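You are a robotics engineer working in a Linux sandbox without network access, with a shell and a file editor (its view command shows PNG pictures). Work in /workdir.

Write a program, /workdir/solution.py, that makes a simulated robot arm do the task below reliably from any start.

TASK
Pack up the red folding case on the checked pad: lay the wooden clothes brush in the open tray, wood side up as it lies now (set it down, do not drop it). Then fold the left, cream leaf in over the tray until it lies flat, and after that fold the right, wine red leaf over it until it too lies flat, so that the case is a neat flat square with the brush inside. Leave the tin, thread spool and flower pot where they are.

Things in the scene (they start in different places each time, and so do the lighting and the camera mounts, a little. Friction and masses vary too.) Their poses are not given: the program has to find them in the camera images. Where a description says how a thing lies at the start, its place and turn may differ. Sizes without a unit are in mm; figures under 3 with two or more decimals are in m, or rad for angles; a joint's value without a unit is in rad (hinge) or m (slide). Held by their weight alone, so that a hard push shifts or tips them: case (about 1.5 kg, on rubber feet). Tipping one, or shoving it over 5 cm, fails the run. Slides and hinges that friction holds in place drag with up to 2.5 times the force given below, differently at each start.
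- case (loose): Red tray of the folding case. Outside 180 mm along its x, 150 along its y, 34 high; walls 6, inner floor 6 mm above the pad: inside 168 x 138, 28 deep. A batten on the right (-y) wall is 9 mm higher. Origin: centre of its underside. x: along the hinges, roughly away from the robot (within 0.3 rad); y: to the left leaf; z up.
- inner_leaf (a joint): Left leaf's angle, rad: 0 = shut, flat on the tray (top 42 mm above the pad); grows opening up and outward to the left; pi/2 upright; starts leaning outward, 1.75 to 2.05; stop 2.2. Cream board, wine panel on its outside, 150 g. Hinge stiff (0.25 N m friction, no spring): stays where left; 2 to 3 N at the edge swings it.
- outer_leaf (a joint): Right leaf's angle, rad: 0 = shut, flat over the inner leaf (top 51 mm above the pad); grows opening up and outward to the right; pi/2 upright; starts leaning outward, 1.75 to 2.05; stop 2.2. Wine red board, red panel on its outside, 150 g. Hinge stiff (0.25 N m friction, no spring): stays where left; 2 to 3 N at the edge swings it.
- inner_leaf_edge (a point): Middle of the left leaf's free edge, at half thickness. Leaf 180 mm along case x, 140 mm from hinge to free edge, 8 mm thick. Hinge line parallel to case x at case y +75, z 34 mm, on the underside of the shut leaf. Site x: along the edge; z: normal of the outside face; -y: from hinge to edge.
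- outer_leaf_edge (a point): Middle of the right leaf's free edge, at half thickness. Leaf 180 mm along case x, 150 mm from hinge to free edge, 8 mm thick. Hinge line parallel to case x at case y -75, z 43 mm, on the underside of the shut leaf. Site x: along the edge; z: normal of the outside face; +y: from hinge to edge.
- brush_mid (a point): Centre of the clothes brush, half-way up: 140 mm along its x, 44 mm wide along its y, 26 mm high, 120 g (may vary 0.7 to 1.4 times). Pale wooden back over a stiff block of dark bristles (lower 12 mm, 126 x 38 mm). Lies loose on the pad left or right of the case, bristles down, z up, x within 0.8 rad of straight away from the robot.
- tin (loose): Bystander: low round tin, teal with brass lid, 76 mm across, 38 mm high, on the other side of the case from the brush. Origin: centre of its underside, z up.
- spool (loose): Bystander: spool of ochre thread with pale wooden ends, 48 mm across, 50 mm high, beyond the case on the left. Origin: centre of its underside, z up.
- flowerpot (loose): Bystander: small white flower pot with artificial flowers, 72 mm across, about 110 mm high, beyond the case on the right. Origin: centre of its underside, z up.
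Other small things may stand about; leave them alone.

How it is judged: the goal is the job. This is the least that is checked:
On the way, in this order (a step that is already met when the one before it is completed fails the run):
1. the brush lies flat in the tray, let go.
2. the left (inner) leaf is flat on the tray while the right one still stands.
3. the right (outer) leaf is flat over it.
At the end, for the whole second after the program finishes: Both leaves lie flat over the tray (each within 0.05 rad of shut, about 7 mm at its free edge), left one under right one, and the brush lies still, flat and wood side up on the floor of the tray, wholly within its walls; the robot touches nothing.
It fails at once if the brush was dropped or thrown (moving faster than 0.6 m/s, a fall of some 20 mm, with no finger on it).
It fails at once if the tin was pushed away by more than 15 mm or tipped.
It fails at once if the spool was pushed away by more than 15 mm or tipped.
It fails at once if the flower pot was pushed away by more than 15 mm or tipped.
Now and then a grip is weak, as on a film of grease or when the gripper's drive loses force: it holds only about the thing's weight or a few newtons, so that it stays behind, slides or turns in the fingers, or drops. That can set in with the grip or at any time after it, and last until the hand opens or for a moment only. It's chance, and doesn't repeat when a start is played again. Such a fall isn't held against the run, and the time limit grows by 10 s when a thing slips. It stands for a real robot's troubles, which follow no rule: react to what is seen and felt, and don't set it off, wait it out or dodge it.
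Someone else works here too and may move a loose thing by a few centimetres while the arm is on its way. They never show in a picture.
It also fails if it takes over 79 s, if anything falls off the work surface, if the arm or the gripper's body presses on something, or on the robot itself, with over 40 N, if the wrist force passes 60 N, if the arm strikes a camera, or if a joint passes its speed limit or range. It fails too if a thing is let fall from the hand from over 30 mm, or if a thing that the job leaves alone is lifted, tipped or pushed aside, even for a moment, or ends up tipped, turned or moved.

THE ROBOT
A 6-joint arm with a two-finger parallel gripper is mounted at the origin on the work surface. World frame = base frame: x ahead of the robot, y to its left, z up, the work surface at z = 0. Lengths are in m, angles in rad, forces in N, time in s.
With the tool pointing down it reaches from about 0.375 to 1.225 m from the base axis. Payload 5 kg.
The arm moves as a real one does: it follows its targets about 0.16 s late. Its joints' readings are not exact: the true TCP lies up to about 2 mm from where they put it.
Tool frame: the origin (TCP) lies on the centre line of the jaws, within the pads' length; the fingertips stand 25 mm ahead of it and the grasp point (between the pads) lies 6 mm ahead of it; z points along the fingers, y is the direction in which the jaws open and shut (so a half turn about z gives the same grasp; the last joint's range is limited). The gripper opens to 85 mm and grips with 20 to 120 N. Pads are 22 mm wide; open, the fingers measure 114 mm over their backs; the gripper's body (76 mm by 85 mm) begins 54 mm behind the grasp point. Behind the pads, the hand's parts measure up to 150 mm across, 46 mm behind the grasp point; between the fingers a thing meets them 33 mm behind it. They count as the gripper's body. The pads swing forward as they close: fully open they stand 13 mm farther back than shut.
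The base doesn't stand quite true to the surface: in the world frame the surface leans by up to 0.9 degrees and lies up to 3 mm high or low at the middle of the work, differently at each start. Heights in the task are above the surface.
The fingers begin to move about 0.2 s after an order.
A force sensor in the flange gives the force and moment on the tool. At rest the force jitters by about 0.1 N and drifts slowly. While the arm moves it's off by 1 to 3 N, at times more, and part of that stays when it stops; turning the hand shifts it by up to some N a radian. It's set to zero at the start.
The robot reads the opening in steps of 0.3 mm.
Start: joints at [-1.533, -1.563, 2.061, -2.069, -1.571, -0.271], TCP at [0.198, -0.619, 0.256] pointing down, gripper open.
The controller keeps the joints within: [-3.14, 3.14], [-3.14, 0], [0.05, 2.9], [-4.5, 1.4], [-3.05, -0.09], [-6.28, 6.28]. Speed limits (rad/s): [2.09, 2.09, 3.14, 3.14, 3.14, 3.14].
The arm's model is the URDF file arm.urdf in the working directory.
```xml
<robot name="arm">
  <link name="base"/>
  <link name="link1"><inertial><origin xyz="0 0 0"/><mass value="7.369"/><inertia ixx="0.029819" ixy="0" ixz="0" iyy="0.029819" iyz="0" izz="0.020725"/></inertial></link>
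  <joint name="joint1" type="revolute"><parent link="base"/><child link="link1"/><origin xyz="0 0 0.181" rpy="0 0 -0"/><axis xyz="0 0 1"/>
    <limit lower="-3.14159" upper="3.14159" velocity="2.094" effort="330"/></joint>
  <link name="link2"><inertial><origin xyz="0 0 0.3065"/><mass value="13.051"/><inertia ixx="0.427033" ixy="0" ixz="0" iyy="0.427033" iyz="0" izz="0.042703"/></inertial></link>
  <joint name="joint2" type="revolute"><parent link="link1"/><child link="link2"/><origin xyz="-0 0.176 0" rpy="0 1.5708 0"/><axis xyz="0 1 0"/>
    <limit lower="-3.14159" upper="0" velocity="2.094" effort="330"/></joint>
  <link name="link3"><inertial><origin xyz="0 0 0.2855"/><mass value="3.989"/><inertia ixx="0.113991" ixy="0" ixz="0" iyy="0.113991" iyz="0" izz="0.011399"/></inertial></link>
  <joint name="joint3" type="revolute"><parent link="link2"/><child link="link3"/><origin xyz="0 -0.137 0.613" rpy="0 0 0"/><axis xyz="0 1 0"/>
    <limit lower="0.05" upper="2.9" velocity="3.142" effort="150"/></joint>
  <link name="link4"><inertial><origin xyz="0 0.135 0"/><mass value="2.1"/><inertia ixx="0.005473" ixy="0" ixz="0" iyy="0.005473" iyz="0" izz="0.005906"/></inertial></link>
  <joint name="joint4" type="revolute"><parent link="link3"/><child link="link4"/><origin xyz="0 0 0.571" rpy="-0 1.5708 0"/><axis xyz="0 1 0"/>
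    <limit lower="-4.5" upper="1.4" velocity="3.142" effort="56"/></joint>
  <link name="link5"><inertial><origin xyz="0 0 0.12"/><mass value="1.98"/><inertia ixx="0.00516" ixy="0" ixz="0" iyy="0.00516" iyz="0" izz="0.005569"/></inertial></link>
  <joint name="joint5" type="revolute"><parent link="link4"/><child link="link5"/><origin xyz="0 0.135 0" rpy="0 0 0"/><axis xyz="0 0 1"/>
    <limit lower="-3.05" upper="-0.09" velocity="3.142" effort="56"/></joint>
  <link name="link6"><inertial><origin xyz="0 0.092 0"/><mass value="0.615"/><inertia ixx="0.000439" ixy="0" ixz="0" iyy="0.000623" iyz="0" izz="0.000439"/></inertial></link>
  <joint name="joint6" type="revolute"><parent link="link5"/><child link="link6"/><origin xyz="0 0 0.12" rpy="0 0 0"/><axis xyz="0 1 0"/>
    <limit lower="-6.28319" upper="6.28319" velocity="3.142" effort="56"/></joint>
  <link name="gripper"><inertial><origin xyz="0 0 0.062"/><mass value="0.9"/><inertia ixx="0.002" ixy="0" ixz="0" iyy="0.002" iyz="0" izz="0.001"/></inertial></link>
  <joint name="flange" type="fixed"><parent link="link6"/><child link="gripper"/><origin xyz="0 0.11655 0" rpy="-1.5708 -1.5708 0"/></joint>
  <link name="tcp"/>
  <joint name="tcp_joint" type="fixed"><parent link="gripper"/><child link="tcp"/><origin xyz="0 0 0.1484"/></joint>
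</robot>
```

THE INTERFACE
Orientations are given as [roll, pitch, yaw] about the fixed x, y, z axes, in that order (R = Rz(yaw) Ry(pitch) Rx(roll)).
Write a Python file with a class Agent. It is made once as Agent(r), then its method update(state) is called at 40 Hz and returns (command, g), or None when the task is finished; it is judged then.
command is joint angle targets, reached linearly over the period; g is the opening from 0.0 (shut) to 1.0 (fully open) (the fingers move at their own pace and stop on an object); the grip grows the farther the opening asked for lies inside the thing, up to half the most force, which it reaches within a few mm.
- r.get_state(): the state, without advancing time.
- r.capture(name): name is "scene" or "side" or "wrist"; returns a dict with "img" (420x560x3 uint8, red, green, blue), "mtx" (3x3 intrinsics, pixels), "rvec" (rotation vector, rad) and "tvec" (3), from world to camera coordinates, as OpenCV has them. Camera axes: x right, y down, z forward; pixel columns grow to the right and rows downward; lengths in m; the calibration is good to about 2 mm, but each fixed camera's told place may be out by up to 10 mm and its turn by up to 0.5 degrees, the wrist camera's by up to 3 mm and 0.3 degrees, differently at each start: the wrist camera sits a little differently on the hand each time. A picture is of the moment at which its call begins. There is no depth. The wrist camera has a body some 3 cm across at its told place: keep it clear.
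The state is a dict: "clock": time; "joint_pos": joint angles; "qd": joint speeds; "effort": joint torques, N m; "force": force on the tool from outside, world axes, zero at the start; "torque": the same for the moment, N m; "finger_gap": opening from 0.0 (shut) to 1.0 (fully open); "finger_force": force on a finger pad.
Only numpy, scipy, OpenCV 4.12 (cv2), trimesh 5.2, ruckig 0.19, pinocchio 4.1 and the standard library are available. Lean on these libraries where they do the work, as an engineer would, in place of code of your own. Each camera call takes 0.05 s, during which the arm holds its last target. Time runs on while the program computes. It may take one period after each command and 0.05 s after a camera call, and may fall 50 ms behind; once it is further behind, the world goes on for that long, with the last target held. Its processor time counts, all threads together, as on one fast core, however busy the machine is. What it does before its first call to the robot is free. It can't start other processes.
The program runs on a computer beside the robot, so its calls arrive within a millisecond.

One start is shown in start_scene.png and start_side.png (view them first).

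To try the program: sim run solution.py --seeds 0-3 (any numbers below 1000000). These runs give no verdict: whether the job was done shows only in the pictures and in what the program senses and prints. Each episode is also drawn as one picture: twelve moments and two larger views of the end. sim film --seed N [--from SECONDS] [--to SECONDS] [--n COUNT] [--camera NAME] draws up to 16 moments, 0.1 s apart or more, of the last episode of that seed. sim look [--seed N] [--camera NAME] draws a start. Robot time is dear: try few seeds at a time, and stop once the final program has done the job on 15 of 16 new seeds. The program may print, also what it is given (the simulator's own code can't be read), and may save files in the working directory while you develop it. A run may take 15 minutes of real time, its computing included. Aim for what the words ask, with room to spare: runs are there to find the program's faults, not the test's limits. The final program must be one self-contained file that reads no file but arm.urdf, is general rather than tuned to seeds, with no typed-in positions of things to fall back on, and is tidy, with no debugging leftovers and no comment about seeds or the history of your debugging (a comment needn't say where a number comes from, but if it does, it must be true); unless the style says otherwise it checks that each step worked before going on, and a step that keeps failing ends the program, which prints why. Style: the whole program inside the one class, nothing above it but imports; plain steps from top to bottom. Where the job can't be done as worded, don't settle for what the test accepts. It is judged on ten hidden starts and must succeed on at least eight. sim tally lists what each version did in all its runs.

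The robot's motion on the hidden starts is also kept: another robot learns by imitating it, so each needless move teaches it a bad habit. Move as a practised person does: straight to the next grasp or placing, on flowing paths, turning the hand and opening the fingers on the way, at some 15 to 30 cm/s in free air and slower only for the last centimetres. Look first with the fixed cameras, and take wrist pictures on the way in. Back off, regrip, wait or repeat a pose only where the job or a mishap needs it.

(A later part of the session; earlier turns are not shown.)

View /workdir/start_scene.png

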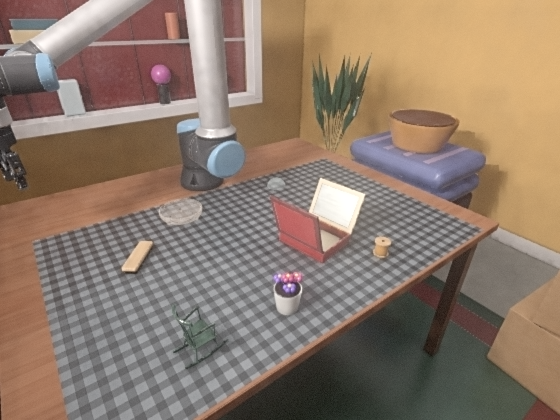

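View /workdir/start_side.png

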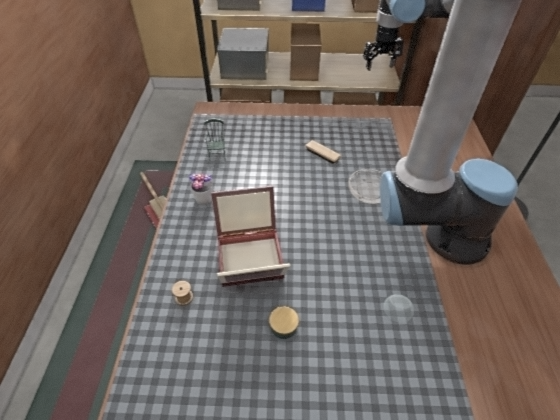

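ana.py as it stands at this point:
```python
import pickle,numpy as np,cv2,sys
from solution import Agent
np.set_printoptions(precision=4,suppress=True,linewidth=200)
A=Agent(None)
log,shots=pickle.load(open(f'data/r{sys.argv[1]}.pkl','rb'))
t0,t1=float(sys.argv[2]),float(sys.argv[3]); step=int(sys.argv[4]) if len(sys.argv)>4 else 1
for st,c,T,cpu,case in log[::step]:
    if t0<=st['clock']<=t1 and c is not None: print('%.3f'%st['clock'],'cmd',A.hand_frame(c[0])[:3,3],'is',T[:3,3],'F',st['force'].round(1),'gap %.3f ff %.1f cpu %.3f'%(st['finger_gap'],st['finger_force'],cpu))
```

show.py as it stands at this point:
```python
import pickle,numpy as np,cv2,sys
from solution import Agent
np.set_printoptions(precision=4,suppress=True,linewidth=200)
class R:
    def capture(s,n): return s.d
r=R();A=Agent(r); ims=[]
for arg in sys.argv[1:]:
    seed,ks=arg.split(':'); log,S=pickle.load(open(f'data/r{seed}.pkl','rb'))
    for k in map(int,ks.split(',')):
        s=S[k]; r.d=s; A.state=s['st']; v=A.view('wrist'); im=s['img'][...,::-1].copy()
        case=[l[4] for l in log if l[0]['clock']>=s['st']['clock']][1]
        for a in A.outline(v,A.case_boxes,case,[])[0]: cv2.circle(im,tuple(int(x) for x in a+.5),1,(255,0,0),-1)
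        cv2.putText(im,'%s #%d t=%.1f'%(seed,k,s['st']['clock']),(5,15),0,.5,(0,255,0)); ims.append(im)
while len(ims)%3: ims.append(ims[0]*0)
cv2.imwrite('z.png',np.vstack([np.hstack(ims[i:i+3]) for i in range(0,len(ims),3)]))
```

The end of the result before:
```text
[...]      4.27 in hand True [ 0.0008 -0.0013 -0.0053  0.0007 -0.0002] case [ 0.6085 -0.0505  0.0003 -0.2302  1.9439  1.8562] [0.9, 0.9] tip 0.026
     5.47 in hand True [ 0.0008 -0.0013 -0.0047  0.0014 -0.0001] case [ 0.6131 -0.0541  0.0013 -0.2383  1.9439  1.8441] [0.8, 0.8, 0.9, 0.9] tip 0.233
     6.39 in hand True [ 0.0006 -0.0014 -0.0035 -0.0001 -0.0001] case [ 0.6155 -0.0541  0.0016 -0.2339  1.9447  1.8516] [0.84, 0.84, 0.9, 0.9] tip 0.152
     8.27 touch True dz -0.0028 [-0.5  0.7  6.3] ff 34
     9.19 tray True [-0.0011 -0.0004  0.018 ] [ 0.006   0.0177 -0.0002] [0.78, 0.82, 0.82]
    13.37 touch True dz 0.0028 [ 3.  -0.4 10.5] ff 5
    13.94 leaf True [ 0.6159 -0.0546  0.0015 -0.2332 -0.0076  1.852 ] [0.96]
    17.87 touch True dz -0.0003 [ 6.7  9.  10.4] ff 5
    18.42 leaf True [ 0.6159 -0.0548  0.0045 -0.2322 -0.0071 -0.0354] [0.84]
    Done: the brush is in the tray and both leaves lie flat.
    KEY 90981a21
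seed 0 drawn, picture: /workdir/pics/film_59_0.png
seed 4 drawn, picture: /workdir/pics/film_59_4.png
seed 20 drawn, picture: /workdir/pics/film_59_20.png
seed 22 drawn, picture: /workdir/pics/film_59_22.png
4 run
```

```bash
cd /workdir; python ana.py 0 3.6 6.4 2; python ana.py 0 12.3 13.2 2; python show.py 22:9 20:9 4:9 0:5,7,12 ; python - <<'E'
import pickle,numpy as np,cv2
im=cv2.imread('z.png'); _,S=pickle.load(open('data/r0.pkl','rb')); print([(s['name'],round(s['st']['clock'],2)) for s in S])
ims=[s['img'][...,::-1] for s in S if s['name']!='wrist'][2:]
cv2.imwrite('z.png',np.vstack([im,np.hstack(ims+[ims[0]*0])]))
E
```

View /workdir/z.png

```text
3.617 cmd [ 0.5353 -0.2708  0.0079] is [ 0.5347 -0.2725  0.0114] F [ -7.9 -10.   -3.1] gap 1.001 ff 0.0 cpu 0.000
3.667 cmd [ 0.5352 -0.2711  0.0086] is [ 0.5349 -0.2715  0.0095] F [-7.6 -9.8 -2.9] gap 0.972 ff 0.0 cpu 0.001
3.717 cmd [ 0.5351 -0.2713  0.0089] is [ 0.535  -0.271   0.0086] F [-7.8 -9.6 -2.6] gap 0.898 ff 0.0 cpu 0.000
3.767 cmd [ 0.5351 -0.2713  0.0089] is [ 0.5351 -0.271   0.0084] F [-7.7 -9.8 -2.2] gap 0.817 ff 0.0 cpu 0.000
3.817 cmd [ 0.5351 -0.2713  0.0089] is [ 0.5351 -0.2711  0.0085] F [-7.4 -9.8 -1.9] gap 0.736 ff 0.0 cpu 0.000
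3.867 cmd [ 0.5351 -0.2713  0.0089] is [ 0.5351 -0.2712  0.0087] F [ -7.7 -10.1  -2.1] gap 0.647 ff 0.0 cpu 0.000
3.917 cmd [ 0.5351 -0.2713  0.0089] is [ 0.5351 -0.2712  0.0088] F [-7.7 -9.9 -2.3] gap 0.559 ff 0.0 cpu 0.000
3.967 cmd [ 0.5351 -0.2713  0.0089] is [ 0.5354 -0.2715  0.0091] F [-5.1 -9.6 -1. ] gap 0.499 ff 60.9 cpu 0.000
4.017 cmd [ 0.5351 -0.2713  0.0089] is [ 0.5354 -0.2716  0.0092] F [ -7.3 -10.7   1.5] gap 0.499 ff 61.5 cpu 0.000
4.067 cmd [ 0.5351 -0.2714  0.0092] is [ 0.5354 -0.2716  0.0092] F [ -7.  -10.8   1.7] gap 0.499 ff 61.5 cpu 0.000
4.117 cmd [ 0.5349 -0.2721  0.0107] is [ 0.5354 -0.2716  0.0091] F [ -6.9 -11.    0.9] gap 0.499 ff 61.4 cpu 0.000
4.167 cmd [ 0.5344 -0.2739  0.0143] is [ 0.5353 -0.2716  0.0092] F [ -7.6 -10.1  -2.8] gap 0.499 ff 60.9 cpu 0.000
4.217 cmd [ 0.5335 -0.2767  0.0201] is [ 0.5349 -0.2716  0.0096] F [-7.3 -9.6 -3.6] gap 0.509 ff 24.7 cpu 0.000
4.267 cmd [ 0.5326 -0.2798  0.0267] is [ 0.5346 -0.2722  0.0111] F [-7.1 -9.6 -3.4] gap 0.513 ff 6.3 cpu 0.000
4.317 cmd [ 0.5318 -0.2826  0.0325] is [ 0.5341 -0.2737  0.0142] F [-7.6 -8.8 -3.8] gap 0.513 ff 5.5 cpu 0.000
4.367 cmd [ 0.5314 -0.2841  0.0361] is [ 0.5335 -0.2758  0.0186] F [-8.3 -9.1 -3.7] gap 0.513 ff 4.5 cpu 0.000
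4.417 cmd [ 0.5316 -0.2833  0.0365] is [ 0.5329 -0.2784  0.0238] F [-8.5 -9.2 -2.2] gap 0.513 ff 2.3 cpu 0.000
4.467 cmd [ 0.5326 -0.2799  0.0341] is [ 0.5324 -0.2808  0.0287] F [-7.8 -9.8 -2. ] gap 0.477 ff 0.0 cpu 0.000
4.517 cmd [ 0.534  -0.2752  0.0309] is [ 0.5322 -0.2821  0.0322] F [ -8.  -10.9  -1.3] gap 0.385 ff 0.0 cpu 0.000
4.567 cmd [ 0.5351 -0.2714  0.0288] is [ 0.5325 -0.2817  0.0336] F [ -7.7 -10.9  -1.2] gap 0.308 ff 0.0 cpu 0.000
4.617 cmd [ 0.5356 -0.2697  0.0279] is [ 0.5331 -0.2797  0.0331] F [ -8.1 -10.9  -1.6] gap 0.301 ff 0.0 cpu 0.000
4.667 cmd [ 0.5356 -0.2697  0.0276] is [ 0.5338 -0.2767  0.0316] F [ -7.7 -10.7  -2.5] gap 0.329 ff 0.0 cpu 0.000
4.717 cmd [ 0.5353 -0.2705  0.0275] is [ 0.5344 -0.2739  0.0301] F [-7.7 -9.7 -1.9] gap 0.414 ff 0.0 cpu 0.000
4.767 cmd [ 0.5352 -0.2711  0.0273] is [ 0.5349 -0.2719  0.029 ] F [ -8.  -10.   -2.2] gap 0.499 ff 0.0 cpu 0.000
4.817 cmd [ 0.5351 -0.2713  0.0269] is [ 0.5351 -0.2711  0.0283] F [-7.6 -9.7 -2.4] gap 0.513 ff 0.0 cpu 0.000
4.867 cmd [ 0.5351 -0.2713  0.0265] is [ 0.5352 -0.2709  0.0278] F [ -7.7 -10.1  -1.9] gap 0.513 ff 0.0 cpu 0.000
4.917 cmd [ 0.5351 -0.2713  0.0261] is [ 0.5351 -0.271   0.0274] F [-7.5 -9.8 -1.8] gap 0.513 ff 0.0 cpu 0.000
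4.967 cmd [ 0.5351 -0.2713  0.0257] is [ 0.5352 -0.2711  0.0271] F [-7.7 -9.5 -0.5] gap 0.513 ff 0.7 cpu 0.000
5.017 cmd [ 0.5352 -0.2712  0.0268] is [ 0.5352 -0.2712  0.0268] F [-7.9 -9.2  2.2] gap 0.513 ff 2.1 cpu 0.000
5.067 cmd [ 0.5352 -0.2712  0.0268] is [ 0.5353 -0.2714  0.0265] F [-7.3 -9.2  4.5] gap 0.513 ff 3.4 cpu 0.000
5.117 cmd [ 0.5352 -0.2712  0.0268] is [ 0.5354 -0.2715  0.0266] F [-7.6 -9.1  3.7] gap 0.513 ff 2.8 cpu 0.000
5.167 cmd [ 0.5352 -0.2712  0.0268] is [ 0.5354 -0.2714  0.0267] F [-8.1 -9.7  2.2] gap 0.513 ff 2.1 cpu 0.000
5.217 cmd [ 0.5352 -0.2712  0.0268] is [ 0.5354 -0.2713  0.0268] F [-8.  -9.5  1.8] gap 0.513 ff 1.7 cpu 0.000
5.267 cmd [ 0.5352 -0.2712  0.0268] is [ 0.5353 -0.2713  0.0268] F [ -7.7 -10.3  -1.8] gap 0.583 ff 0.0 cpu 0.000
5.317 cmd [ 0.5352 -0.2712  0.0268] is [ 0.5352 -0.2712  0.0268] F [ -8.  -10.2  -1.9] gap 0.668 ff 0.0 cpu 0.000
5.367 cmd [ 0.5352 -0.2712  0.0268] is [ 0.5352 -0.2712  0.0267] F [ -7.4 -10.1  -1.8] gap 0.718 ff 0.0 cpu 0.000
5.417 cmd [ 0.5352 -0.2712  0.0268] is [ 0.5352 -0.2712  0.0268] F [ -7.7 -10.   -2.1] gap 0.721 ff 0.0 cpu 0.000
5.467 cmd [ 0.5352 -0.2712  0.0268] is [ 0.5352 -0.2712  0.0268] F [ -7.8 -10.   -1.9] gap 0.721 ff 0.0 cpu 0.000
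5.517 cmd [ 0.5352 -0.2712  0.0268] is [ 0.5352 -0.2712  0.0268] F [ -7.9 -10.2  -1.9] gap 0.721 ff 0.0 cpu 0.000
5.567 cmd [ 0.5352 -0.2712  0.0268] is [ 0.5352 -0.2712  0.0268] F [ -7.8 -10.2  -2. ] gap 0.721 ff 0.0 cpu 0.000
5.617 cmd [ 0.5352 -0.2712  0.0268] is [ 0.5352 -0.2713  0.0268] F [ -7.8 -10.   -1.7] gap 0.721 ff 0.0 cpu 0.000
5.667 cmd [ 0.5352 -0.2712  0.0268] is [ 0.5352 -0.2712  0.0267] F [ -7.8 -10.1  -1.7] gap 0.721 ff 0.0 cpu 0.000
5.717 cmd [ 0.5352 -0.2712  0.0268] is [ 0.5352 -0.2712  0.0268] F [-7.8 -9.8 -2.2] gap 0.721 ff 0.0 cpu 0.000
5.767 cmd [ 0.5352 -0.2713  0.0269] is [ 0.5352 -0.2712  0.0267] F [ -7.7 -10.1  -2.2] gap 0.721 ff 0.0 cpu 0.000
5.817 cmd [ 0.5351 -0.2717  0.028 ] is [ 0.5352 -0.2712  0.0268] F [-7.5 -9.9 -1.9] gap 0.721 ff 0.0 cpu 0.000
5.867 cmd [ 0.5347 -0.2731  0.032 ] is [ 0.5352 -0.2713  0.0268] F [ -7.7 -10.1  -1.9] gap 0.721 ff 0.0 cpu 0.000
5.917 cmd [ 0.5339 -0.2758  0.0396] is [ 0.5351 -0.2713  0.0273] F [ -7.2 -10.   -2.5] gap 0.721 ff 0.0 cpu 0.001
5.967 cmd [ 0.5328 -0.2793  0.0496] is [ 0.5348 -0.2718  0.0288] F [-7.  -9.7 -2.6] gap 0.721 ff 0.0 cpu 0.000
6.017 cmd [ 0.5318 -0.2829  0.0597] is [ 0.5343 -0.2731  0.0324] F [-7.7 -8.8 -3.5] gap 0.721 ff 0.0 cpu 0.000
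6.067 cmd [ 0.5308 -0.2862  0.0689] is [ 0.5337 -0.2752  0.0384] F [-7.5 -8.7 -2.9] gap 0.721 ff 0.0 cpu 0.000
6.117 cmd [ 0.5299 -0.2892  0.0774] is [ 0.533  -0.2781  0.0462] F [-7.8 -9.4 -2.8] gap 0.721 ff 0.0 cpu 0.000
6.167 cmd [ 0.529  -0.2922  0.0859] is [ 0.5322 -0.2813  0.0549] F [ -8.2 -10.2  -1.6] gap 0.721 ff 0.0 cpu 0.000
6.217 cmd [ 0.5281 -0.2952  0.0943] is [ 0.5315 -0.2846  0.0637] F [ -7.9 -11.4  -1.8] gap 0.721 ff 0.0 cpu 0.000
6.267 cmd [ 0.5273 -0.2982  0.1027] is [ 0.5306 -0.2877  0.0724] F [ -8.6 -10.5  -2.3] gap 0.721 ff 0.0 cpu 0.000
6.317 cmd [ 0.5264 -0.3012  0.1111] is [ 0.5297 -0.2907  0.0809] F [ -8.5 -10.5  -1.6] gap 0.721 ff 0.0 cpu 0.000
6.367 cmd [ 0.5256 -0.3038  0.1185] is [ 0.5288 -0.2937  0.0894] F [ -8.  -10.3  -2.4] gap 0.721 ff 0.0 cpu 0.001
12.333 cmd [ 0.5788 -0.0656  0.0446] is [ 0.5777 -0.0656  0.0703] F [-5.9 -1.6 -2.5] gap 0.499 ff 61.0 cpu 0.000
12.383 cmd [ 0.5789 -0.0656  0.0389] is [ 0.578  -0.0656  0.0628] F [-6.6 -1.6 -3.6] gap 0.499 ff 61.0 cpu 0.000
12.433 cmd [ 0.5789 -0.0656  0.0348] is [ 0.5784 -0.0657  0.0556] F [-6.5 -1.6 -3. ] gap 0.499 ff 61.0 cpu 0.000
12.483 cmd [ 0.5789 -0.0656  0.0315] is [ 0.5786 -0.0656  0.0489] F [-6.3 -1.4 -3.2] gap 0.499 ff 61.0 cpu 0.000
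12.533 cmd [ 0.5788 -0.0656  0.0282] is [ 0.5786 -0.0656  0.043 ] F [-6.2 -0.7 -3.3] gap 0.499 ff 61.0 cpu 0.000
12.583 cmd [ 0.5788 -0.0656  0.0251] is [ 0.5787 -0.0656  0.0382] F [-6.  -1.7 -3.7] gap 0.499 ff 61.0 cpu 0.000
12.633 cmd [ 0.5788 -0.0656  0.023 ] is [ 0.5787 -0.0656  0.034 ] F [-6.7 -1.7 -2.8] gap 0.499 ff 61.0 cpu 0.000
12.683 cmd [ 0.5788 -0.0656  0.0224] is [ 0.5787 -0.0656  0.0304] F [-6.3 -2.5 -3.6] gap 0.499 ff 61.0 cpu 0.001
12.733 cmd [ 0.5788 -0.0656  0.0228] is [ 0.5787 -0.0656  0.0273] F [-6.5 -2.3 -3.5] gap 0.499 ff 61.0 cpu 0.000
12.783 cmd [ 0.5788 -0.0656  0.023 ] is [ 0.5786 -0.0656  0.0252] F [-6.4 -1.8 -3.5] gap 0.502 ff 47.8 cpu 0.000
12.833 cmd [ 0.5788 -0.0656  0.0229] is [ 0.5786 -0.0656  0.0239] F [-6.2 -2.1 -3.2] gap 0.506 ff 42.1 cpu 0.001
12.883 cmd [ 0.5788 -0.0656  0.0225] is [ 0.5786 -0.0655  0.0234] F [-6.1 -2.  -3. ] gap 0.506 ff 42.0 cpu 0.000
12.933 cmd [ 0.5788 -0.0656  0.0221] is [ 0.5786 -0.0655  0.0231] F [-6.2 -2.1 -3. ] gap 0.506 ff 42.0 cpu 0.000
12.983 cmd [ 0.5788 -0.0656  0.0217] is [ 0.5787 -0.0656  0.0228] F [-6.1 -2.3 -2.7] gap 0.506 ff 42.0 cpu 0.000
13.033 cmd [ 0.5788 -0.0656  0.0213] is [ 0.5787 -0.0656  0.0225] F [-6.  -2.2 -2.8] gap 0.506 ff 42.0 cpu 0.000
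13.083 cmd [ 0.5788 -0.0656  0.0209] is [ 0.5787 -0.0656  0.0222] F [-5.8 -2.1 -2.7] gap 0.506 ff 42.0 cpu 0.001
13.133 cmd [ 0.5788 -0.0656  0.0205] is [ 0.5787 -0.0656  0.0218] F [-6.2 -2.1 -2.6] gap 0.506 ff 42.0 cpu 0.000
13.183 cmd [ 0.5788 -0.0656  0.0201] is [ 0.5787 -0.0656  0.0214] F [-6.1 -1.9 -2.9] gap 0.506 ff 42.0 cpu 0.000
[('scene', 0.0), ('side', 0.0), ('wrist', 2.02), ('wrist', 2.62), ('scene', 6.82), ('side', 6.82), ('wrist', 7.33), ('wrist', 7.83), ('wrist', 9.71), ('wrist', 10.93), ('wrist', 11.83), ('wrist', 14.61), ('wrist', 19.88), ('wrist', 24.48)]
```

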